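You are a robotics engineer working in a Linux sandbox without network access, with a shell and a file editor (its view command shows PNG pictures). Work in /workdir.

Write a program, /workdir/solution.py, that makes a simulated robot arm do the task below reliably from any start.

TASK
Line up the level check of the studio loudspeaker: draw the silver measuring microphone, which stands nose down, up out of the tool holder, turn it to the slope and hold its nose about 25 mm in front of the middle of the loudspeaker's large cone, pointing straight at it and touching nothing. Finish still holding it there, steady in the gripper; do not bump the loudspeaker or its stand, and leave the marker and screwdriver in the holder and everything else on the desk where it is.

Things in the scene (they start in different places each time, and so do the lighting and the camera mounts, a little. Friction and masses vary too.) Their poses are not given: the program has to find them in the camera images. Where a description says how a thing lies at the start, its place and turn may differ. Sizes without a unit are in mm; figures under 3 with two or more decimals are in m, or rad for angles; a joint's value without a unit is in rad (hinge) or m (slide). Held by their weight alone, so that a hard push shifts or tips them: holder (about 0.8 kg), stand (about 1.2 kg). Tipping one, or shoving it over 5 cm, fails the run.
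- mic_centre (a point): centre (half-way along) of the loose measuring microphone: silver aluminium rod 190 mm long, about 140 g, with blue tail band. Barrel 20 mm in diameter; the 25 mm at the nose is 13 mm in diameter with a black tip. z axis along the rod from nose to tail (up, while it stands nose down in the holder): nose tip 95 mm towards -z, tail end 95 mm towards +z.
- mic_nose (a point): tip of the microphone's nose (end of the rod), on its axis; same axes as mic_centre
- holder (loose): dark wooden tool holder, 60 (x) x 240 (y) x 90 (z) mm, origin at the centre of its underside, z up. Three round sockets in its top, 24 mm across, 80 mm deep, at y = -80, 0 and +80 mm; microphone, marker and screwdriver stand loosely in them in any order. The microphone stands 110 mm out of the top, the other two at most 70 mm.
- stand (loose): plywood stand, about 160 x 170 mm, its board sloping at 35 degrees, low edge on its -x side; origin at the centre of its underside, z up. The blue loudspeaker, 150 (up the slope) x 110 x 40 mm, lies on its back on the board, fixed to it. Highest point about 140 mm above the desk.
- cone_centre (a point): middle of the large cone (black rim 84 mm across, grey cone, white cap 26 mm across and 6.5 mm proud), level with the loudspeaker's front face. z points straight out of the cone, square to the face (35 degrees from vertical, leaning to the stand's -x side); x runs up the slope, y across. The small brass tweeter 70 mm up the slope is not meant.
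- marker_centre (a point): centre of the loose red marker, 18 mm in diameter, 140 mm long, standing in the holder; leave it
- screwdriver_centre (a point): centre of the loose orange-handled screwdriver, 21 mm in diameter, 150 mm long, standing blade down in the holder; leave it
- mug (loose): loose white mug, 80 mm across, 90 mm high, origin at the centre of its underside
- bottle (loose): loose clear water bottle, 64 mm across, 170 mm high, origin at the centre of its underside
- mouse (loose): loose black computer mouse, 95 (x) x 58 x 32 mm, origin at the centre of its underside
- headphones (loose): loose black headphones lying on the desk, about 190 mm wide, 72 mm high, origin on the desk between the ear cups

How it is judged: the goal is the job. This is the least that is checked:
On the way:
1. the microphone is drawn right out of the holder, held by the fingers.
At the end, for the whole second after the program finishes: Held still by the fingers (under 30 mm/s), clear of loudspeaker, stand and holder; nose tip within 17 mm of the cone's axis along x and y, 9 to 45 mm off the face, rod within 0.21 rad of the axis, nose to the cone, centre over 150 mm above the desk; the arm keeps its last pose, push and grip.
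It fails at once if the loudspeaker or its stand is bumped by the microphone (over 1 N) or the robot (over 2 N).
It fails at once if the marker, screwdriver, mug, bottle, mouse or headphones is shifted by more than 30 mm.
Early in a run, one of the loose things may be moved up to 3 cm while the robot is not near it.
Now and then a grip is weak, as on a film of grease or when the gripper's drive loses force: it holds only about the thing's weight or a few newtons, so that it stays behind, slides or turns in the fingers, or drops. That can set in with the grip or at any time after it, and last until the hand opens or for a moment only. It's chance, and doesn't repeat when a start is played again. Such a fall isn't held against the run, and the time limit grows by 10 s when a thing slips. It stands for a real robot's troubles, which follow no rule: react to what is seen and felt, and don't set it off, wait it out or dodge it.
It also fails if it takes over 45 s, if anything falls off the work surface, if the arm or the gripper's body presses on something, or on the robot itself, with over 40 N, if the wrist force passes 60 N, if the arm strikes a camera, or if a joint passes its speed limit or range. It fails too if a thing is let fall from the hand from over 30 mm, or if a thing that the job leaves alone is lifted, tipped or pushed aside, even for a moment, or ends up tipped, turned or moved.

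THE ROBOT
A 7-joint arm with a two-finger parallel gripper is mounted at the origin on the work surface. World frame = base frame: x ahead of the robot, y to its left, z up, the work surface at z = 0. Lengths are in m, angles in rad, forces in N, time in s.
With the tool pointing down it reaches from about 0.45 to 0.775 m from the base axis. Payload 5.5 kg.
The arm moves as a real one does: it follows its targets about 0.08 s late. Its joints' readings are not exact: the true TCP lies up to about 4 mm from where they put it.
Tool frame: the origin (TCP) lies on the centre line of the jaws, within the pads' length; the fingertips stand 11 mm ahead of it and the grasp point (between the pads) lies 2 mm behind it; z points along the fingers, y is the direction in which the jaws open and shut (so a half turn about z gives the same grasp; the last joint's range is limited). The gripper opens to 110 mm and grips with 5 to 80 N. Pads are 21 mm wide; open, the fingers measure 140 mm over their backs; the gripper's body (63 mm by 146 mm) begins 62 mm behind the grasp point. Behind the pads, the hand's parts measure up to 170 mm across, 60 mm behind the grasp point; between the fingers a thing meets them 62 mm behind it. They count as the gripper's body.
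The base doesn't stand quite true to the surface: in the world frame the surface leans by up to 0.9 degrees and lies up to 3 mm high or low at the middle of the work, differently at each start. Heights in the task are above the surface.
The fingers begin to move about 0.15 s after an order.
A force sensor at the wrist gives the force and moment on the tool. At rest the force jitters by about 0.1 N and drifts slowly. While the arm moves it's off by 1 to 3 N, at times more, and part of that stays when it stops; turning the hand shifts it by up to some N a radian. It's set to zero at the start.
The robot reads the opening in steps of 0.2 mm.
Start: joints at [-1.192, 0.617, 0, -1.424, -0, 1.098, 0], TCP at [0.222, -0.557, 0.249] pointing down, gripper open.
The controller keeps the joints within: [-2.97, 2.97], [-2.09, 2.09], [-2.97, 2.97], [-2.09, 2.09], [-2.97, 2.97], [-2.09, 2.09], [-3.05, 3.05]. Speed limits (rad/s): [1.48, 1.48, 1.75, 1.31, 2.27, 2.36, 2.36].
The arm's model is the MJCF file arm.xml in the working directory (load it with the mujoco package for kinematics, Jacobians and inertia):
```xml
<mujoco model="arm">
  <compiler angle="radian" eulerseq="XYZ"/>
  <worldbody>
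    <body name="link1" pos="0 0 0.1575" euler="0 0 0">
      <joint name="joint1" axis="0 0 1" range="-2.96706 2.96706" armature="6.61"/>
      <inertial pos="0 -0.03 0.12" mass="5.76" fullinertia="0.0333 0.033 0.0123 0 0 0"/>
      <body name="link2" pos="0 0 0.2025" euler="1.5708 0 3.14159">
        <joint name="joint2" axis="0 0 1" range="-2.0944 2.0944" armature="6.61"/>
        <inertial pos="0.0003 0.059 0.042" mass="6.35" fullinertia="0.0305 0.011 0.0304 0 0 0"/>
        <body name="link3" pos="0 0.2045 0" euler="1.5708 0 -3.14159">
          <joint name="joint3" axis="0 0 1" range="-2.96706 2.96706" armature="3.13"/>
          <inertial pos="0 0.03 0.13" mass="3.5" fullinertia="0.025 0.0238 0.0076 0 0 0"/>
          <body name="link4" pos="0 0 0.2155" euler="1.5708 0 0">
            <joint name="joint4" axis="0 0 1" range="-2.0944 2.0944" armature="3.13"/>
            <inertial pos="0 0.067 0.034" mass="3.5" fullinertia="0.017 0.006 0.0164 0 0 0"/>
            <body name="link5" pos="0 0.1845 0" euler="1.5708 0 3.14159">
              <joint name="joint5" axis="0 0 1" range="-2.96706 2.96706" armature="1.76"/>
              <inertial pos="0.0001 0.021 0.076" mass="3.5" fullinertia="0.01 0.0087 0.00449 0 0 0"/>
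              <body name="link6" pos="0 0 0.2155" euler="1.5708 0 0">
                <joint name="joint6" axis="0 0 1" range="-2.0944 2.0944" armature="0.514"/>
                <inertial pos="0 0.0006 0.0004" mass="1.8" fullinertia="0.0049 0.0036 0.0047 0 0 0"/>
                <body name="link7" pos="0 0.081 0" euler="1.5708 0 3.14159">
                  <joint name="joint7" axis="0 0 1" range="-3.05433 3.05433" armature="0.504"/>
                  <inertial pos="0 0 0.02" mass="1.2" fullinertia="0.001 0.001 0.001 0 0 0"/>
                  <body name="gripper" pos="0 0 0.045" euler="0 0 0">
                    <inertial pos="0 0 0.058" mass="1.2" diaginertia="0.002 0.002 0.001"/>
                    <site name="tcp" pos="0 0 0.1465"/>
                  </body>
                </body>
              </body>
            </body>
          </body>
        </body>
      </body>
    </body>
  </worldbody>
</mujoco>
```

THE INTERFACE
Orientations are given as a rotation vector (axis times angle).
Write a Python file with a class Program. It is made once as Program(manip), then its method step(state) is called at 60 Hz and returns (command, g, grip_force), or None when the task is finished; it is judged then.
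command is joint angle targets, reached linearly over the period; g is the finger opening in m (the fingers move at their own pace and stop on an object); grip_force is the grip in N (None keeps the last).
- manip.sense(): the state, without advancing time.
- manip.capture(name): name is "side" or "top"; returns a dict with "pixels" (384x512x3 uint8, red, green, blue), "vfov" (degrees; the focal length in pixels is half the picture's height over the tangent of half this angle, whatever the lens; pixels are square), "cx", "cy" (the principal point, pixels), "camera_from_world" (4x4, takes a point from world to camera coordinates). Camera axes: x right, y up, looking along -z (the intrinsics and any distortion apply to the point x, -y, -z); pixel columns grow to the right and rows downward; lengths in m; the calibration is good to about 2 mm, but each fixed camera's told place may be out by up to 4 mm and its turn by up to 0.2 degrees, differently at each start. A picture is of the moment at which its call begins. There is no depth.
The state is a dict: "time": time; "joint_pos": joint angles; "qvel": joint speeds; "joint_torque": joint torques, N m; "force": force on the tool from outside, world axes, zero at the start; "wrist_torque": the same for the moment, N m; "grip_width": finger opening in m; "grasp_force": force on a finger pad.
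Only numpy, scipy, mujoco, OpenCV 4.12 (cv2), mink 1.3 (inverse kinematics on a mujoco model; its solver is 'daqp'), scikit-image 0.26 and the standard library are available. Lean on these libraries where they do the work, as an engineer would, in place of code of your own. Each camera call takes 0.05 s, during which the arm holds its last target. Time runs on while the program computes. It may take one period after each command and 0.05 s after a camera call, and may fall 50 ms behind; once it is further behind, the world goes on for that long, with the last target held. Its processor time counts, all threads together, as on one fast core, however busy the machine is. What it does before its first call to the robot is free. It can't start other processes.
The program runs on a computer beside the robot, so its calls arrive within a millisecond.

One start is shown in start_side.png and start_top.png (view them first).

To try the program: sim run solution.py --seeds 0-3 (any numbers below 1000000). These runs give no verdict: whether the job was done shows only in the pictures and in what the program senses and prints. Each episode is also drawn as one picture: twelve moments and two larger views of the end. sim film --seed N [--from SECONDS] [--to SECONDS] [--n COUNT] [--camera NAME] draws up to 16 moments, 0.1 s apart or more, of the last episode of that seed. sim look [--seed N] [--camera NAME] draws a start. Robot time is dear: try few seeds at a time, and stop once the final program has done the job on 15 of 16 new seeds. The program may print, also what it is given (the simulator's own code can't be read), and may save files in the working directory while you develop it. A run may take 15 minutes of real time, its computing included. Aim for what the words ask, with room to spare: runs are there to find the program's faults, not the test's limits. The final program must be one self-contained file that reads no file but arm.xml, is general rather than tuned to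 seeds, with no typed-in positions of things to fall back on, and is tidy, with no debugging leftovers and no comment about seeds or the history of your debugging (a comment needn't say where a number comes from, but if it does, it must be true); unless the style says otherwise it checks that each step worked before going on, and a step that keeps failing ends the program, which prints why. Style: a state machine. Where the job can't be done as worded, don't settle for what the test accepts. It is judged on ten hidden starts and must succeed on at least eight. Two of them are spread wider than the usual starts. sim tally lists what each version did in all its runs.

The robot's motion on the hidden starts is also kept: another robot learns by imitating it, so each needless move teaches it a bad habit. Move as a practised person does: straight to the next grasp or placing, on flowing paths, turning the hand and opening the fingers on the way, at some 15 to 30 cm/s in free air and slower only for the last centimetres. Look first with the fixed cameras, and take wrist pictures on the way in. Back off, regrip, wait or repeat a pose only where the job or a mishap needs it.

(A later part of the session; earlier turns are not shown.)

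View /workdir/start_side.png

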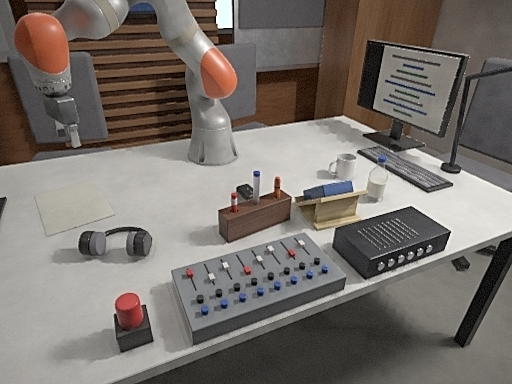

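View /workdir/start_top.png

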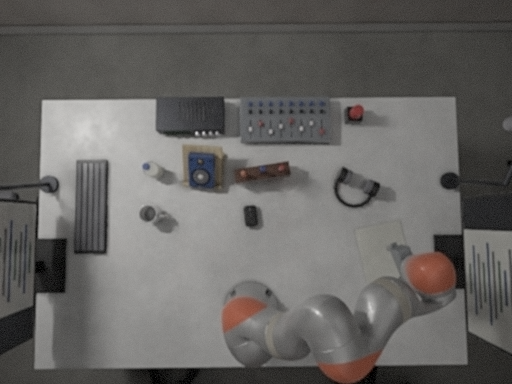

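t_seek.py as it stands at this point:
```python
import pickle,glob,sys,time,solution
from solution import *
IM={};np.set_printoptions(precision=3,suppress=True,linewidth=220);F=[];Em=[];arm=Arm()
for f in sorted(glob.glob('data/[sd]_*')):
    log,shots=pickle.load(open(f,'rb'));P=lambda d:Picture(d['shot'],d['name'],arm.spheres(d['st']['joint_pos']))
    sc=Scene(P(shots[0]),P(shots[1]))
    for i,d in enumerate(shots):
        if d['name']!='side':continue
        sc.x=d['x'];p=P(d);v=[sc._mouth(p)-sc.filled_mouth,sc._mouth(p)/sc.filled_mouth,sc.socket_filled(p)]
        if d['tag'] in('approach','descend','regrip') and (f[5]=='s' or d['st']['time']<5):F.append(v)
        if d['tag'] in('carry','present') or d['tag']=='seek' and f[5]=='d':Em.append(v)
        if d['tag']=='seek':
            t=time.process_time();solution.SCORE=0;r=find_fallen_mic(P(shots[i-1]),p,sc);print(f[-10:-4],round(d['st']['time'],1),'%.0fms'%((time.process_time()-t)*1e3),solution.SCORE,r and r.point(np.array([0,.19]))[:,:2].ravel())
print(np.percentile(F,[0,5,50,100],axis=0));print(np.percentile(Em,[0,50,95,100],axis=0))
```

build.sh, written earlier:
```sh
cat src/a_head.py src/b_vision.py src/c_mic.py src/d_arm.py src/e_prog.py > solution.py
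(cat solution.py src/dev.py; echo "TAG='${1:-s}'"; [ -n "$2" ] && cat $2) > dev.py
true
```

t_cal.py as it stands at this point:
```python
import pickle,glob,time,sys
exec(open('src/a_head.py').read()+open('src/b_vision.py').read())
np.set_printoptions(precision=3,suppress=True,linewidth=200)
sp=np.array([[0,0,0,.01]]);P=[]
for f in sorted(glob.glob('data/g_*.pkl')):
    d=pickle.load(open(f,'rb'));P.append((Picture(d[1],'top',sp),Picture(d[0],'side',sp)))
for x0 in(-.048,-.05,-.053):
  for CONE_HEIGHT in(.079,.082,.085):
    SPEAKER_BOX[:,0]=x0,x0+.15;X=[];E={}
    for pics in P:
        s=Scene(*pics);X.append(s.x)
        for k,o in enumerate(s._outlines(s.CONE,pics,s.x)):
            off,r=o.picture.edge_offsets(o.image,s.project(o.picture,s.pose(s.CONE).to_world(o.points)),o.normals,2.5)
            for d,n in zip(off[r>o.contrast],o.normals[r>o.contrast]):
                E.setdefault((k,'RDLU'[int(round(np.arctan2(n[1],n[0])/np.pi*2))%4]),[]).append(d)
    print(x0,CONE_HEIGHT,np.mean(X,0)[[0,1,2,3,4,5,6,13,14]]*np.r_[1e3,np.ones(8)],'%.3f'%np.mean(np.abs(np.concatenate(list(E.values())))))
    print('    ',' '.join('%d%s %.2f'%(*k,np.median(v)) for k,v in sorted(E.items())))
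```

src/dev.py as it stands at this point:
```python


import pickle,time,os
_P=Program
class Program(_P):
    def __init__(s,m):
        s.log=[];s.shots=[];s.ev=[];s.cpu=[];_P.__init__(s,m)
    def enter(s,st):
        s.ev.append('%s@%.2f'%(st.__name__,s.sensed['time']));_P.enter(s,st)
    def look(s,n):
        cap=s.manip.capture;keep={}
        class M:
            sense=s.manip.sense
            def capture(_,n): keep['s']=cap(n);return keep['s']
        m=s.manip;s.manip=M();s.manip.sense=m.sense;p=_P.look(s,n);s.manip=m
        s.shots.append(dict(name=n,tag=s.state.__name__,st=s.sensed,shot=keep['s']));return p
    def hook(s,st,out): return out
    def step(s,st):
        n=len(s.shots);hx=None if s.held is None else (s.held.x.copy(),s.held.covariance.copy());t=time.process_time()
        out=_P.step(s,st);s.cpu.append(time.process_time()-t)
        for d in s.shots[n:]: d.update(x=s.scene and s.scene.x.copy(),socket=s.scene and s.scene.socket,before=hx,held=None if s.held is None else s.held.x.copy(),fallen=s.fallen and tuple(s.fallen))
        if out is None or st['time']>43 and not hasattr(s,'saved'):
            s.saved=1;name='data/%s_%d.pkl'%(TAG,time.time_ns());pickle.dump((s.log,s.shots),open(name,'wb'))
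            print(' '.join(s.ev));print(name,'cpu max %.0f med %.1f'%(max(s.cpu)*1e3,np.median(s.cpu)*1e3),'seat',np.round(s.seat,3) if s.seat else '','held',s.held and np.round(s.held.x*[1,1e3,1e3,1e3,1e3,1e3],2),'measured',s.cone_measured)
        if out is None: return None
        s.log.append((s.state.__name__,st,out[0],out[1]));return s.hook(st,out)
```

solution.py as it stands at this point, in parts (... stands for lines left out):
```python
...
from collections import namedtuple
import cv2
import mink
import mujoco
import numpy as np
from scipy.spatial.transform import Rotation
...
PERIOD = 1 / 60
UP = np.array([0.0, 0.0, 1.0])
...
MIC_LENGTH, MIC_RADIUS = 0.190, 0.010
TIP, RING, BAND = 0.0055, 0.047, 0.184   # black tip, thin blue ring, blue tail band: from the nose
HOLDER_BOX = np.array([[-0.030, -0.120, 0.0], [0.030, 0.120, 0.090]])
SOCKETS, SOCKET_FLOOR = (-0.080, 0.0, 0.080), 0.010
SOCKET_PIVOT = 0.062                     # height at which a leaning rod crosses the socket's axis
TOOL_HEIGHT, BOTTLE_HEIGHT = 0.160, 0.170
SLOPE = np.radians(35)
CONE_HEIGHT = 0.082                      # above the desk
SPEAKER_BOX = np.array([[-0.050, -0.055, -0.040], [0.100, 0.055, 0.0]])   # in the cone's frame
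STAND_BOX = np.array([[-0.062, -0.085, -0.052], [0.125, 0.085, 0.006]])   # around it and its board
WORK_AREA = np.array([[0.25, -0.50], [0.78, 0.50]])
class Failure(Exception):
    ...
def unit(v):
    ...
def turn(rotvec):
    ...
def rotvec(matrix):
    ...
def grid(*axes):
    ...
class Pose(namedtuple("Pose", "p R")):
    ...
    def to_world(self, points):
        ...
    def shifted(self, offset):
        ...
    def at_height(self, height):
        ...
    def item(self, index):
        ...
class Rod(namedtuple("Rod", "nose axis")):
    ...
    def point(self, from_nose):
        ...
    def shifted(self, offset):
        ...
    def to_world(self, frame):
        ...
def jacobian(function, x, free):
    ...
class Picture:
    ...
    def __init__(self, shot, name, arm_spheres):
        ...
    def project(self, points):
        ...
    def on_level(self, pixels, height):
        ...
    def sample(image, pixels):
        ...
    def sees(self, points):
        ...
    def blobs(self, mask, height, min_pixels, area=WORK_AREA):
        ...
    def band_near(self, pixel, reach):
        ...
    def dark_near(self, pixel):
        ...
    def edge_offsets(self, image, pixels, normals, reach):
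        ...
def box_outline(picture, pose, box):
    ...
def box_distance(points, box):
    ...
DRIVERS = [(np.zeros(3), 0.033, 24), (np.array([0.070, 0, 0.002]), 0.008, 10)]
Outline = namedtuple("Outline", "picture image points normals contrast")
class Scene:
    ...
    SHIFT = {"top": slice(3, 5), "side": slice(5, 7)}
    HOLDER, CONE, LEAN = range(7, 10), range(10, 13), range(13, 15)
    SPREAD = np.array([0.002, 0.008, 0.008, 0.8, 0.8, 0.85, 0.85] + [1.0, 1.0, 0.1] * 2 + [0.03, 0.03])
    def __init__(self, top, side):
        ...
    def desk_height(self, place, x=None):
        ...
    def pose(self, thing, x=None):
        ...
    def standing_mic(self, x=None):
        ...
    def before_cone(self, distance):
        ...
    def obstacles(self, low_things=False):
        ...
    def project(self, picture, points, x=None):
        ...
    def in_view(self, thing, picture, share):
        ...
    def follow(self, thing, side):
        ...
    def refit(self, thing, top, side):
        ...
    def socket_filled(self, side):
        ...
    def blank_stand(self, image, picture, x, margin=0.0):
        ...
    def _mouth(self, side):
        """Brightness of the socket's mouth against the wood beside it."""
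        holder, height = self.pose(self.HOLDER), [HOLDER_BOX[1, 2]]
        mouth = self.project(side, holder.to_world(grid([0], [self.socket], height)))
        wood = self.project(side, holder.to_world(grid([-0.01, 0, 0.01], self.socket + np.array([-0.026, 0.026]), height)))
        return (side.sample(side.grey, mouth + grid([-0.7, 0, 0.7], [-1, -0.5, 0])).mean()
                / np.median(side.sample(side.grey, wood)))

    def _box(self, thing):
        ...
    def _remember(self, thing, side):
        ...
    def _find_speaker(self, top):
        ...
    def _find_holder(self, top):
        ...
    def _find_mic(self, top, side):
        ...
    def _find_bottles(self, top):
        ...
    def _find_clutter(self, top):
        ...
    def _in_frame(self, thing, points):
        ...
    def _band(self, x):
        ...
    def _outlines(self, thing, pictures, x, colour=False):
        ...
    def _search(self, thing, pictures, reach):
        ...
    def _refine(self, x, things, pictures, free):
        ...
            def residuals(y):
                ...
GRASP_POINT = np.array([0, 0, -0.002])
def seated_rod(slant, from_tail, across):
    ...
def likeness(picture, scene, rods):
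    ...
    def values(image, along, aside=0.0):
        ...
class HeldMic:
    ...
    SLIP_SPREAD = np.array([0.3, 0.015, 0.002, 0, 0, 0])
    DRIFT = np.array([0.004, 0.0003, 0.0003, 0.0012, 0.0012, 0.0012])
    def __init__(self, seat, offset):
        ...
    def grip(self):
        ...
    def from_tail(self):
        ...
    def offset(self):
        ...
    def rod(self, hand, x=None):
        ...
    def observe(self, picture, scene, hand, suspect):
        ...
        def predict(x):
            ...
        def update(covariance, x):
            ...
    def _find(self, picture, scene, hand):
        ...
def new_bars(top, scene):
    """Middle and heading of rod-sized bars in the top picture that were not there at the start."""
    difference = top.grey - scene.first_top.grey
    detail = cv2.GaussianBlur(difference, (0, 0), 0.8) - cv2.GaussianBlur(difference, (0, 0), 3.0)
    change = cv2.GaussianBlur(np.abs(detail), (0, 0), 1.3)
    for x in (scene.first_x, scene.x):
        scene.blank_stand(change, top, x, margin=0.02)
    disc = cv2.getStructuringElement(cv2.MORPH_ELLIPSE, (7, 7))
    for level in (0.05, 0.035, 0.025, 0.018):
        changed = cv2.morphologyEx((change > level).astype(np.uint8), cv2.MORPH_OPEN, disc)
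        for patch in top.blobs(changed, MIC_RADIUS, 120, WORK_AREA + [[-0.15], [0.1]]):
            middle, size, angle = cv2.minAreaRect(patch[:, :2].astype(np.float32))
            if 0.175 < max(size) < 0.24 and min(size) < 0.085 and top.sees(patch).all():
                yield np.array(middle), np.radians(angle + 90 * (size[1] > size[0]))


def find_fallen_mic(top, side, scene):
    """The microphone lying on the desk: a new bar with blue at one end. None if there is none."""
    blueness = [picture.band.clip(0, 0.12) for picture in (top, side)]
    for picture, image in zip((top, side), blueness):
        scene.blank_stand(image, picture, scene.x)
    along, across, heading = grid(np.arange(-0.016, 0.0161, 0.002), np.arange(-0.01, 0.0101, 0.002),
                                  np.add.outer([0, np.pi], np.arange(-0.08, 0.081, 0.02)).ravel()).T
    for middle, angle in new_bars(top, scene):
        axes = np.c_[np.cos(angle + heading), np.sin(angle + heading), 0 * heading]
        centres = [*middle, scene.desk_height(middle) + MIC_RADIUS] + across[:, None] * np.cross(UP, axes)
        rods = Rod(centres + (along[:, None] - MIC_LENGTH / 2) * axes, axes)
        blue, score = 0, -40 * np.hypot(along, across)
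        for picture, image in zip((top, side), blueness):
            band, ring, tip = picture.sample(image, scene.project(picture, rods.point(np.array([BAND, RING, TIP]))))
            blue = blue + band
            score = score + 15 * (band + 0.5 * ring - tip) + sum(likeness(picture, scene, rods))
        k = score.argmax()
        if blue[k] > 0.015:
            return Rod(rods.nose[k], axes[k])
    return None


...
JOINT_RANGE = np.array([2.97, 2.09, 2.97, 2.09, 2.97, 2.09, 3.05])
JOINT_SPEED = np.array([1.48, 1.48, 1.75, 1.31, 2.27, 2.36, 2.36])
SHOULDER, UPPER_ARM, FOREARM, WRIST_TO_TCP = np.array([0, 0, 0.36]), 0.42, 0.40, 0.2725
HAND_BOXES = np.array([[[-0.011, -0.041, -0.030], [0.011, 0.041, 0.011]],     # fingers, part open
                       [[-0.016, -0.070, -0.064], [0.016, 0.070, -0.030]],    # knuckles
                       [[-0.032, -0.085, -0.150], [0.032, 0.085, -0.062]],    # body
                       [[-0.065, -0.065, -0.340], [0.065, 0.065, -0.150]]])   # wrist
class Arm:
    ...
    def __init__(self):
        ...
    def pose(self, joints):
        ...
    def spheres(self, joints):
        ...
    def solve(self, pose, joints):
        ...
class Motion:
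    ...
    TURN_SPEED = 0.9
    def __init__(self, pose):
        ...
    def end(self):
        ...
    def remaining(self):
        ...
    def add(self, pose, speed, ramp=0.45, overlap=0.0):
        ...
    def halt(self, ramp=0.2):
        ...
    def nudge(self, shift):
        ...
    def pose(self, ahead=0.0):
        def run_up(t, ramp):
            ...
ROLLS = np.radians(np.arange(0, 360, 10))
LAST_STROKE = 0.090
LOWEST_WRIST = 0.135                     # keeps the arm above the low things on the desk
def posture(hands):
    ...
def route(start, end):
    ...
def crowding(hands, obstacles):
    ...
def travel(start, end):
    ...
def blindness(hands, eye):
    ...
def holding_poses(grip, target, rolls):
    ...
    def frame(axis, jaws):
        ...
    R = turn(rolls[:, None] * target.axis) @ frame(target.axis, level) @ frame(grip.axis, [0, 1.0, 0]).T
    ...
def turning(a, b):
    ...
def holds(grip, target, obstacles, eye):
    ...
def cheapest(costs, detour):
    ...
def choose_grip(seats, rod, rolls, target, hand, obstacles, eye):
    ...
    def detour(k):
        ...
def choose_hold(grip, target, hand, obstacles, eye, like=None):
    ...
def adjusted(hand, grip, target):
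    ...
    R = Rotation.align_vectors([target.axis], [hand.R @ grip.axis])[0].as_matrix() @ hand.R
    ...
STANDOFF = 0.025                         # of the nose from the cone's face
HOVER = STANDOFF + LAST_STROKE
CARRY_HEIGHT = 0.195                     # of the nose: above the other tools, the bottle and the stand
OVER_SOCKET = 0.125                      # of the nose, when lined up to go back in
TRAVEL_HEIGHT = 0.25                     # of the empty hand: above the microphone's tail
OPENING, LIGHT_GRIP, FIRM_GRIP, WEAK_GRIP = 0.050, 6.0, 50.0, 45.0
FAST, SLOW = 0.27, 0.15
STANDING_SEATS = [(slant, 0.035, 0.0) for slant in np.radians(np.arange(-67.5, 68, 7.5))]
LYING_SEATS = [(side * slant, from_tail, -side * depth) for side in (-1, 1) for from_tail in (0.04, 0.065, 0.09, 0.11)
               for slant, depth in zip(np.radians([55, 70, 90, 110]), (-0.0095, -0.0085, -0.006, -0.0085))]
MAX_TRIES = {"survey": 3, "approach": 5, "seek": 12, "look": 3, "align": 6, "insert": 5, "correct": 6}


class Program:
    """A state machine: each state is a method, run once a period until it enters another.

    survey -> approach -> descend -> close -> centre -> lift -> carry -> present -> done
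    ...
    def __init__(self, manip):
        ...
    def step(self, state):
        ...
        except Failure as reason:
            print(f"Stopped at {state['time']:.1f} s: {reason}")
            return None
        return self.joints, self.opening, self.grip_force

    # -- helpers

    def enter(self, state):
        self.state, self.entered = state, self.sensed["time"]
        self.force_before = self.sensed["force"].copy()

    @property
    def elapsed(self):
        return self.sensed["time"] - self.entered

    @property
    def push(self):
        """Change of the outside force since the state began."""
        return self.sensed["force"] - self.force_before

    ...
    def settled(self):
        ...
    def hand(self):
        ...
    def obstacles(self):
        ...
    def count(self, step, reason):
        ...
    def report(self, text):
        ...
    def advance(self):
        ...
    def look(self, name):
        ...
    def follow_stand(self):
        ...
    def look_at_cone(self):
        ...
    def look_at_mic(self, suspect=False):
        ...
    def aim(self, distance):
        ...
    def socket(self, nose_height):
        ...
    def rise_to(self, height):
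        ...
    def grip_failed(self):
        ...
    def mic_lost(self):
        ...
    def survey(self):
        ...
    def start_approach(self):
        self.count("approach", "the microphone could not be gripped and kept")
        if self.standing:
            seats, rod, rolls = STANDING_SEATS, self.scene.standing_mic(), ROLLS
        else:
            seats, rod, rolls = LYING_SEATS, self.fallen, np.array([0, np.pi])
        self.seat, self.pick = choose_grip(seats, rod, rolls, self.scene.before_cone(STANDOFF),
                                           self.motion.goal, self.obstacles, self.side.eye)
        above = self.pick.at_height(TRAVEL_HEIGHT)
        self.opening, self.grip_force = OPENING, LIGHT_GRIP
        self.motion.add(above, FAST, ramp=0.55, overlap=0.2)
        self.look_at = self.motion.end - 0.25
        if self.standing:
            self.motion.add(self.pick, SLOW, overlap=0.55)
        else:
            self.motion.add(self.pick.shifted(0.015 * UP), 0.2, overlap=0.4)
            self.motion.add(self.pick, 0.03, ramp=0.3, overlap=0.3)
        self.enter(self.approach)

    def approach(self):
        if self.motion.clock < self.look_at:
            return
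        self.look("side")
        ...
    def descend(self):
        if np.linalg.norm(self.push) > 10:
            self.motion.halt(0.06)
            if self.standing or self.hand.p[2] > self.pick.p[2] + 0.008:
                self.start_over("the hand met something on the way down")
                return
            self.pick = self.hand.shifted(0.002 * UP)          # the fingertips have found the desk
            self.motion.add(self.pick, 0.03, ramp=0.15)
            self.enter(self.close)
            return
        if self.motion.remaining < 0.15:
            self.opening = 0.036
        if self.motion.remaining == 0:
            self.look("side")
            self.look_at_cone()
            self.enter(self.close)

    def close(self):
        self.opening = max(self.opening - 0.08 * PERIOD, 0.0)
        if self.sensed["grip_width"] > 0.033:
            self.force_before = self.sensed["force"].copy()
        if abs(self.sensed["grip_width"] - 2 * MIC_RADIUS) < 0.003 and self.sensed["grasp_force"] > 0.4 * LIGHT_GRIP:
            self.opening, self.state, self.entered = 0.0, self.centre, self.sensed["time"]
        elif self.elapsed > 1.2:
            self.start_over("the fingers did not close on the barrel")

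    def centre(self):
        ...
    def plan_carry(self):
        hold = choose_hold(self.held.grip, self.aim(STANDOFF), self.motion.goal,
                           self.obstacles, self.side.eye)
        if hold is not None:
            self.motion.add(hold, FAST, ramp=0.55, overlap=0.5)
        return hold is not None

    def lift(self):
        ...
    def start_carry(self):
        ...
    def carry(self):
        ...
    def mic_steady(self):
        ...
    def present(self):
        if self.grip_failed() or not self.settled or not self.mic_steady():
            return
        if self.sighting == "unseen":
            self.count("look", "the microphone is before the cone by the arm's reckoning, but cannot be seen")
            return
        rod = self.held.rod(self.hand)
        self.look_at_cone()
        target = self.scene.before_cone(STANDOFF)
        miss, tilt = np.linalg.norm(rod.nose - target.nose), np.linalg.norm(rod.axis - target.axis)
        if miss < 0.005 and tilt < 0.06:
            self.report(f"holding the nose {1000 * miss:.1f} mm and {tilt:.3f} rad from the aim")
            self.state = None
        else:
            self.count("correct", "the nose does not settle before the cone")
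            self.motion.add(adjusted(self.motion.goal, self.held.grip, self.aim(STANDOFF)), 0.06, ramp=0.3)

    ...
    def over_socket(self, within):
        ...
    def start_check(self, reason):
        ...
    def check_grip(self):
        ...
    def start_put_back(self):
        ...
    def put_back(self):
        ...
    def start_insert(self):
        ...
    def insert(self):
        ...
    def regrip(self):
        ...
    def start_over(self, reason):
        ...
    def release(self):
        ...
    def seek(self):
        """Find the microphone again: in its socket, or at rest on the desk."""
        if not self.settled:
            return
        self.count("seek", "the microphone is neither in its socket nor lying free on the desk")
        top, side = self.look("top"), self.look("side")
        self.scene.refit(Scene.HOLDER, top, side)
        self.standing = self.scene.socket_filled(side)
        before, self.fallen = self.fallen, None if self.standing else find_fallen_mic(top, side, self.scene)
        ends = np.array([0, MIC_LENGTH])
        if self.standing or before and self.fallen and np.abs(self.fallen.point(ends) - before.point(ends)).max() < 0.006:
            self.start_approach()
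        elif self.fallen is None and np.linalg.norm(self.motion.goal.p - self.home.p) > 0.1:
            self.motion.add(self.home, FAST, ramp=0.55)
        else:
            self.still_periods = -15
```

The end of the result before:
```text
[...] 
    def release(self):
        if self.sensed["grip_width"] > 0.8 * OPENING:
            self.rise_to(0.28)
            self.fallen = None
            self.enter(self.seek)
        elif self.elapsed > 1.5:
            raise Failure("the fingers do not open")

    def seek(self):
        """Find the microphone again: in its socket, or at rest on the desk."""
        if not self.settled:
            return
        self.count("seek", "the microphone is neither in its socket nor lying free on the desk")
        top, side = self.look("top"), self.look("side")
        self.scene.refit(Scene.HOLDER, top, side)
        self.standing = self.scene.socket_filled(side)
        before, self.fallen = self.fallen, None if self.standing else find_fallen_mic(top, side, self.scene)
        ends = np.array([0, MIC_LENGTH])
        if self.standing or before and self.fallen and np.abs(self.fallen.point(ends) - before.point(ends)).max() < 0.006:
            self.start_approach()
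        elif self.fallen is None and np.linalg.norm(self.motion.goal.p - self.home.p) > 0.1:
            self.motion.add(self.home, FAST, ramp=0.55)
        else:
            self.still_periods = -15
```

```bash
cd /workdir; python - <<'E'
s=open('src/c_mic.py').read()
s=s.replace("(0.05, 0.035, 0.025, 0.018)","(0.05, 0.035, 0.027)").replace("blue[k] > 0.015","blue[k] > 0.02")
open('src/c_mic.py','w').write(s)
s=open('src/b_vision.py').read()
s=s.replace('''        wood = self.project(side, holder.to_world(grid([-0.01, 0, 0.01], self.socket + np.array([-0.026, 0.026]), height)))
''','''        beside = grid([-0.01, 0, 0.01], [self.socket - 0.026, self.socket + 0.026], height)
        wood = self.project(side, holder.to_world(beside))
''')
open('src/b_vision.py','w').write(s)
s=open('src/e_prog.py').read()
s=s.replace('''    def enter(self, state):
        self.state, self.entered = state, self.sensed["time"]
        self.force_before = self.sensed["force"].copy()
''','''    def enter(self, state, tare=True):
        self.state, self.entered = state, self.sensed["time"]
        if tare:
            self.force_before = self.sensed["force"].copy()
''').replace("Change of the outside force since the state began.","Change of the outside force since it was last tared.")
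s=s.replace('''            self.opening, self.state, self.entered = 0.0, self.centre, self.sensed["time"]
''','''            self.opening = 0.0
            self.enter(self.centre, tare=False)
''')
s=s.replace("if self.grip_failed() or not self.settled or not","if self.grip_failed() or self.weak_periods or not self.settled or not")
s=s.replace('''        hold = choose_hold(self.held.grip, self.aim(STANDOFF), self.motion.goal,
                           self.obstacles, self.side.eye)''','''        hold = choose_hold(self.held.grip, self.aim(STANDOFF), self.motion.goal, self.obstacles, self.side.eye)''')
a=s.index("        before, self.fallen =")
s=s[:a]+'''        if self.standing:
            self.start_approach()
            return
        before, self.fallen = self.fallen, find_fallen_mic(top, side, self.scene)
        ends = np.array([0, MIC_LENGTH])
        if before and self.fallen and np.abs(self.fallen.point(ends) - before.point(ends)).max() < 0.006:
            self.start_approach()
        elif self.fallen is None and np.linalg.norm(self.motion.goal.p - self.home.p) > 0.1:
            self.motion.add(self.home, FAST, ramp=0.55)        # out of the top camera's way
        else:
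            self.still_periods = -15                           # it may be rolling: look again shortly
'''
s=s.replace('''STANDING_SEATS = [''','''
# Ways the rod may sit in the fingers (see seated_rod); on the desk it sits near the fingertips
STANDING_SEATS = [''').replace('''LYING_SEATS = [(side * slant, from_tail, -side * depth) for side in (-1, 1) for from_tail in (0.04, 0.065, 0.09, 0.11)
               for slant, depth in zip(np.radians([55, 70, 90, 110]), (-0.0095, -0.0085, -0.006, -0.0085))]
''','''LYING_SEATS = [(side * slant, from_tail, side * depth) for side in (-1, 1) for from_tail in (0.04, 0.065, 0.09, 0.11)
               for slant, depth in zip(np.radians([55, 70, 90, 110]), (0.0095, 0.0085, 0.006, 0.0085))]

''')
open('src/e_prog.py','w').write(s)
s=open('src/dev.py').read()
s=s.replace("def enter(s,st):","def enter(s,st,**k):").replace("_P.enter(s,st)","_P.enter(s,st,**k)")
open('src/dev.py','w').write(s)
E
cat > src/h_many.py <<'E'
_step=Program.step;_sa=Program.start_approach
def sa(s):
    if not hasattr(s,'faked'): s.faked=1;s.scene.x[7:9]+=[.018,-.018]
    _sa(s)
Program.start_approach=sa
def step(s,st):
    if not hasattr(s,'n'): s.n=0;s.weak=False
    name=s.state.__name__
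    if s.n==0 and name=='lift' and s.elapsed>.2 or s.n==1 and name=='present' and s.elapsed>.7: s.n+=1;s.weak=True
    if s.opening>.03: s.weak=False
    out=_step(s,st)
    return (out[0],out[1],5.) if s.weak and out else out
Program.step=step
E
sh build.sh m src/h_many.py; wc -l solution.py src/*.py; python t_seek.py | grep -v None | awk '!s[$1]++'|head -8; sim run dev.py --seeds 30,31
```

```text
  1255 solution.py
    87 src/a_head.py
   379 src/b_vision.py
   147 src/c_mic.py
   231 src/d_arm.py
    26 src/dev.py
   411 src/e_prog.py
     5 src/h_drop.py
    13 src/h_many.py
    12 src/h_stay.py
    37 src/proto.py
  2603 total
496055 7.6 11ms 0 [ 0.156 -0.008  0.344  0.022]
775440 14.2 11ms 0 [0.388 0.193 0.198 0.207]
567304 10.6 11ms 0 [ 0.45  -0.145  0.273 -0.076]
245384 9.9 11ms 0 [0.39  0.191 0.2   0.205]
102074 10.5 12ms 0 [0.492 0.064 0.32  0.143]
156538 10.8 11ms 0 [0.369 0.192 0.195 0.269]
271037 9.9 11ms 0 [0.39  0.191 0.2   0.205]
520177 10.8 11ms 0 [0.369 0.192 0.195 0.269]
seed 30: ran (22.8 s)
  peaks (forces smoothed over 0.04 s; joint_speed as a share of its limit): {'wrist_N': 5.43, 'joint_speed': 0.44}
  printed:
    3.0 s: the stand has moved
    3.0 s: the holder has moved
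    6.2 s: the grip force has faded
    11.5 s: the grip force has faded
    12.6 s: putting the microphone back to grip it afresh
    21.4 s: holding the nose 1.4 mm and 0.001 rad from the aim
    survey@0.00 approach@0.05 release@3.02 seek@3.08 approach@3.97 descend@4.60 close@5.43 centre@5.90 lift@5.92 check_grip@6.20 insert@6.53 regrip@7.33 descend@7.58 close@8.02 centre@8.48 lift@8.50 carry@9.60 present@10.73 check_grip@11.53 put_back@12.57 insert@14.88 regrip@16.92 descend@17.17 close@17.60 centre@18.07 lift@18.08 carry@19.18 present@20.32
    data/m_1799225139175695995.pkl cpu max 76 med 0.0 seat [0.654 0.035 0.   ] held [ 6.600e-01  3.675e+01 -1.770e+00  2.000e-02 -1.890e+00  1.080e+00] measured True
seed 31: ran (30.22 s)
  peaks (forces smoothed over 0.04 s; joint_speed as a share of its limit): {'wrist_N': 4.83, 'joint_speed': 0.71}
  printed:
    3.0 s: the stand has moved
    3.0 s: the holder has moved
    6.1 s: the grip force has faded
    13.2 s: the grip force has faded
    14.2 s: putting the microphone back to grip it afresh
    21.6 s: the grip force has faded
    28.9 s: holding the nose 0.9 mm and 0.000 rad from the aim
    survey@0.00 approach@0.05 release@2.95 seek@3.02 approach@3.90 descend@4.53 close@5.37 centre@5.83 lift@5.85 check_grip@6.13 insert@6.47 regrip@7.27 descend@7.52 close@7.95 centre@8.42 lift@8.43 carry@9.52 present@12.38 check_grip@13.18 put_back@14.22 insert@18.25 regrip@20.25 descend@20.50 close@20.93 centre@21.40 lift@21.42 check_grip@21.65 insert@21.98 regrip@22.63 descend@22.88 close@23.32 centre@23.78 lift@23.80 carry@24.88 present@27.75
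    data/m_1799225123353766788.pkl cpu max 85 med 0.0 seat [0.654 0.035 0.   ] held [ 0.65 36.03  0.18 -2.48 -0.69  0.14] measured True
seed 30 drawn, picture: /workdir/pics/film_46_30.png
seed 31 drawn, picture: /workdir/pics/film_46_31.png
2 run
```

View /workdir/pics/film_46_31.png

```bash
cd /workdir; python show.py data/m_1799225123353766788.pkl >/dev/null; sed -n 1,235p solution.py | sed -n 1,90p; python - <<'E'
import re
s=open('solution.py').read()
for n in set(re.findall(r'^\s*(?:def|class) (\w+)',s,re.M))|set(re.findall(r'\b[A-Z][A-Z_]{2,}\b',s)):
    if len(re.findall(r'\b'+n+r'\b',s))<2: print('unused',n)
E
```

View /workdir/v.png

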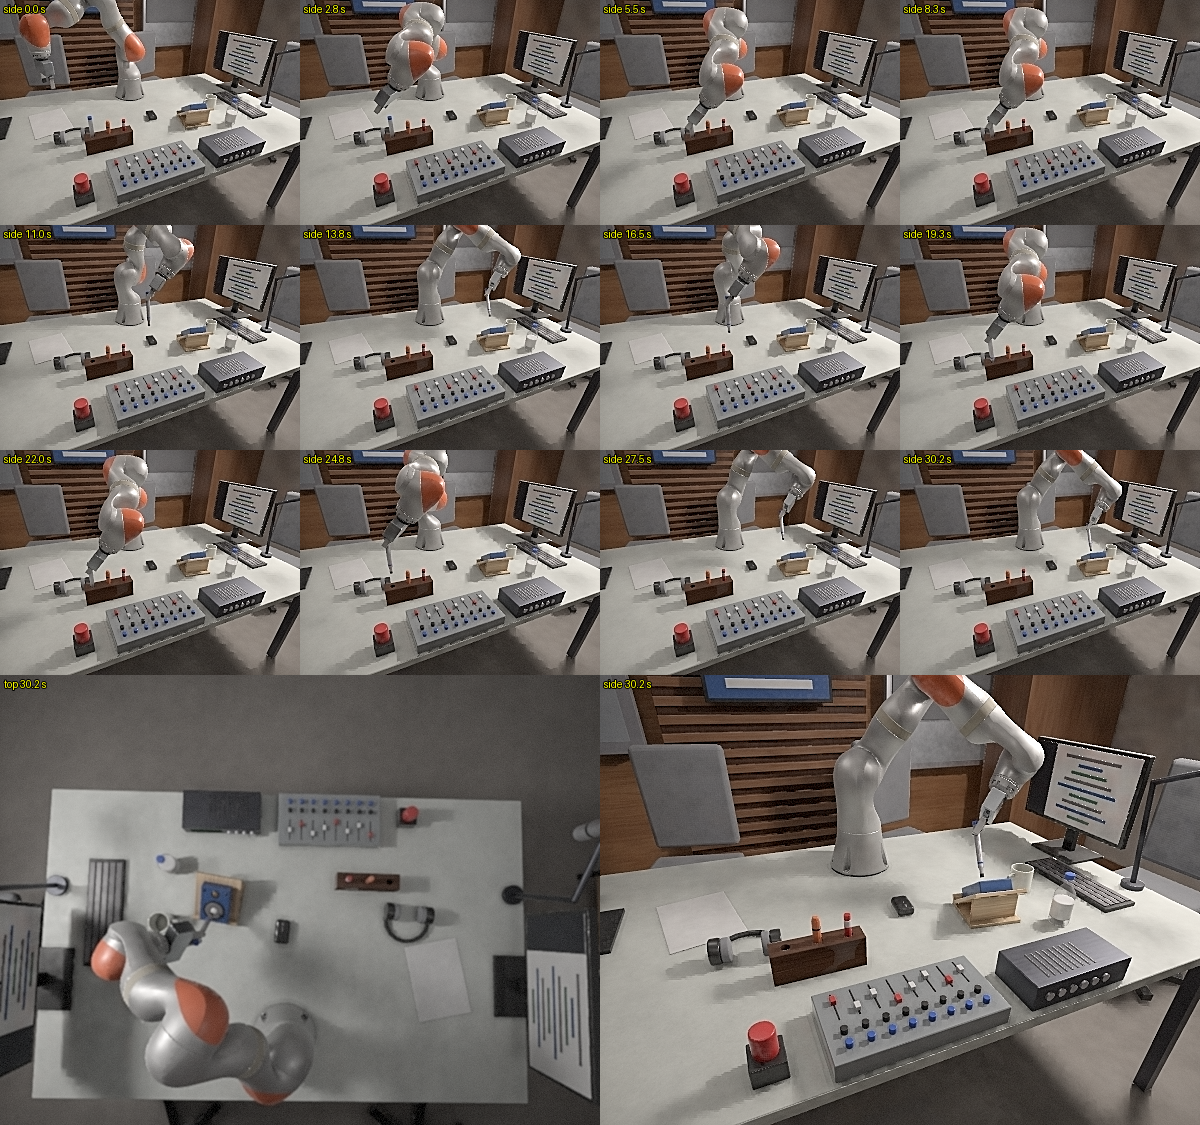

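```text
"""Draw the measuring microphone from its holder and hold it before the loudspeaker's cone.

Two fixed cameras locate holder, microphone and loudspeaker by fitting their known shapes.
The hand grips the rod at a slant, chosen so that both the holder and the final pose are
within reach. The side camera then watches how the rod sits in the fingers.
"""
from collections import namedtuple

import cv2
import mink
import mujoco
import numpy as np
from scipy.spatial.transform import Rotation

cv2.setNumThreads(1)

PERIOD = 1 / 60
UP = np.array([0.0, 0.0, 1.0])

# The things (m, rad)
MIC_LENGTH, MIC_RADIUS = 0.190, 0.010
TIP, RING, BAND = 0.0055, 0.047, 0.184   # black tip, thin blue ring, blue tail band: from the nose
HOLDER_BOX = np.array([[-0.030, -0.120, 0.0], [0.030, 0.120, 0.090]])
SOCKETS, SOCKET_FLOOR = (-0.080, 0.0, 0.080), 0.010
SOCKET_PIVOT = 0.062                     # height at which a leaning rod crosses the socket's axis
TOOL_HEIGHT, BOTTLE_HEIGHT = 0.160, 0.170
SLOPE = np.radians(35)
CONE_HEIGHT = 0.082                      # above the desk
SPEAKER_BOX = np.array([[-0.050, -0.055, -0.040], [0.100, 0.055, 0.0]])   # in the cone's frame
STAND_BOX = np.array([[-0.062, -0.085, -0.052], [0.125, 0.085, 0.006]])   # around it and its board
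WORK_AREA = np.array([[0.25, -0.50], [0.78, 0.50]])


class Failure(Exception):
    """A step cannot be completed."""


def unit(v):
    return v / np.linalg.norm(v, axis=-1, keepdims=True)


def turn(rotvec):
    return Rotation.from_rotvec(rotvec).as_matrix()


def rotvec(matrix):
    return Rotation.from_matrix(matrix).as_rotvec()


def grid(*axes):
    return np.stack(np.meshgrid(*axes, indexing="ij"), -1).reshape(-1, len(axes))


class Pose(namedtuple("Pose", "p R")):
    """Position and rotation matrix of a frame."""

    def to_world(self, points):
        return self.p + points @ self.R.T

    def shifted(self, offset):
        return Pose(self.p + offset, self.R)

    def at_height(self, height):
        return Pose(np.array([*self.p[:2], height]), self.R)

    def item(self, index):
        """One out of a stack of poses."""
        return Pose(self.p[index], self.R[index])


class Rod(namedtuple("Rod", "nose axis")):
    """The microphone: its nose tip and the direction from nose to tail."""

    def point(self, from_nose):
        return self.nose + np.multiply.outer(from_nose, self.axis)

    def shifted(self, offset):
        return Rod(self.nose + offset, self.axis)

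    def to_world(self, frame):
        return Rod(frame.to_world(self.nose), self.axis @ frame.R.T)


def jacobian(function, x, free):
    value, step = function(x), 1e-5
    return np.stack([function(x + step * np.eye(len(x))[i]) - value for i in free], 1) / step


# ---------------------------------------------------------------- pictures

unused INTER_LINEAR
unused INTER_CUBIC
unused TM_CCOEFF_NORMED
unused Program
unused MORPH_ELLIPSE
unused MORPH_CLOSE
unused ZYZ
unused MORPH_OPEN
```

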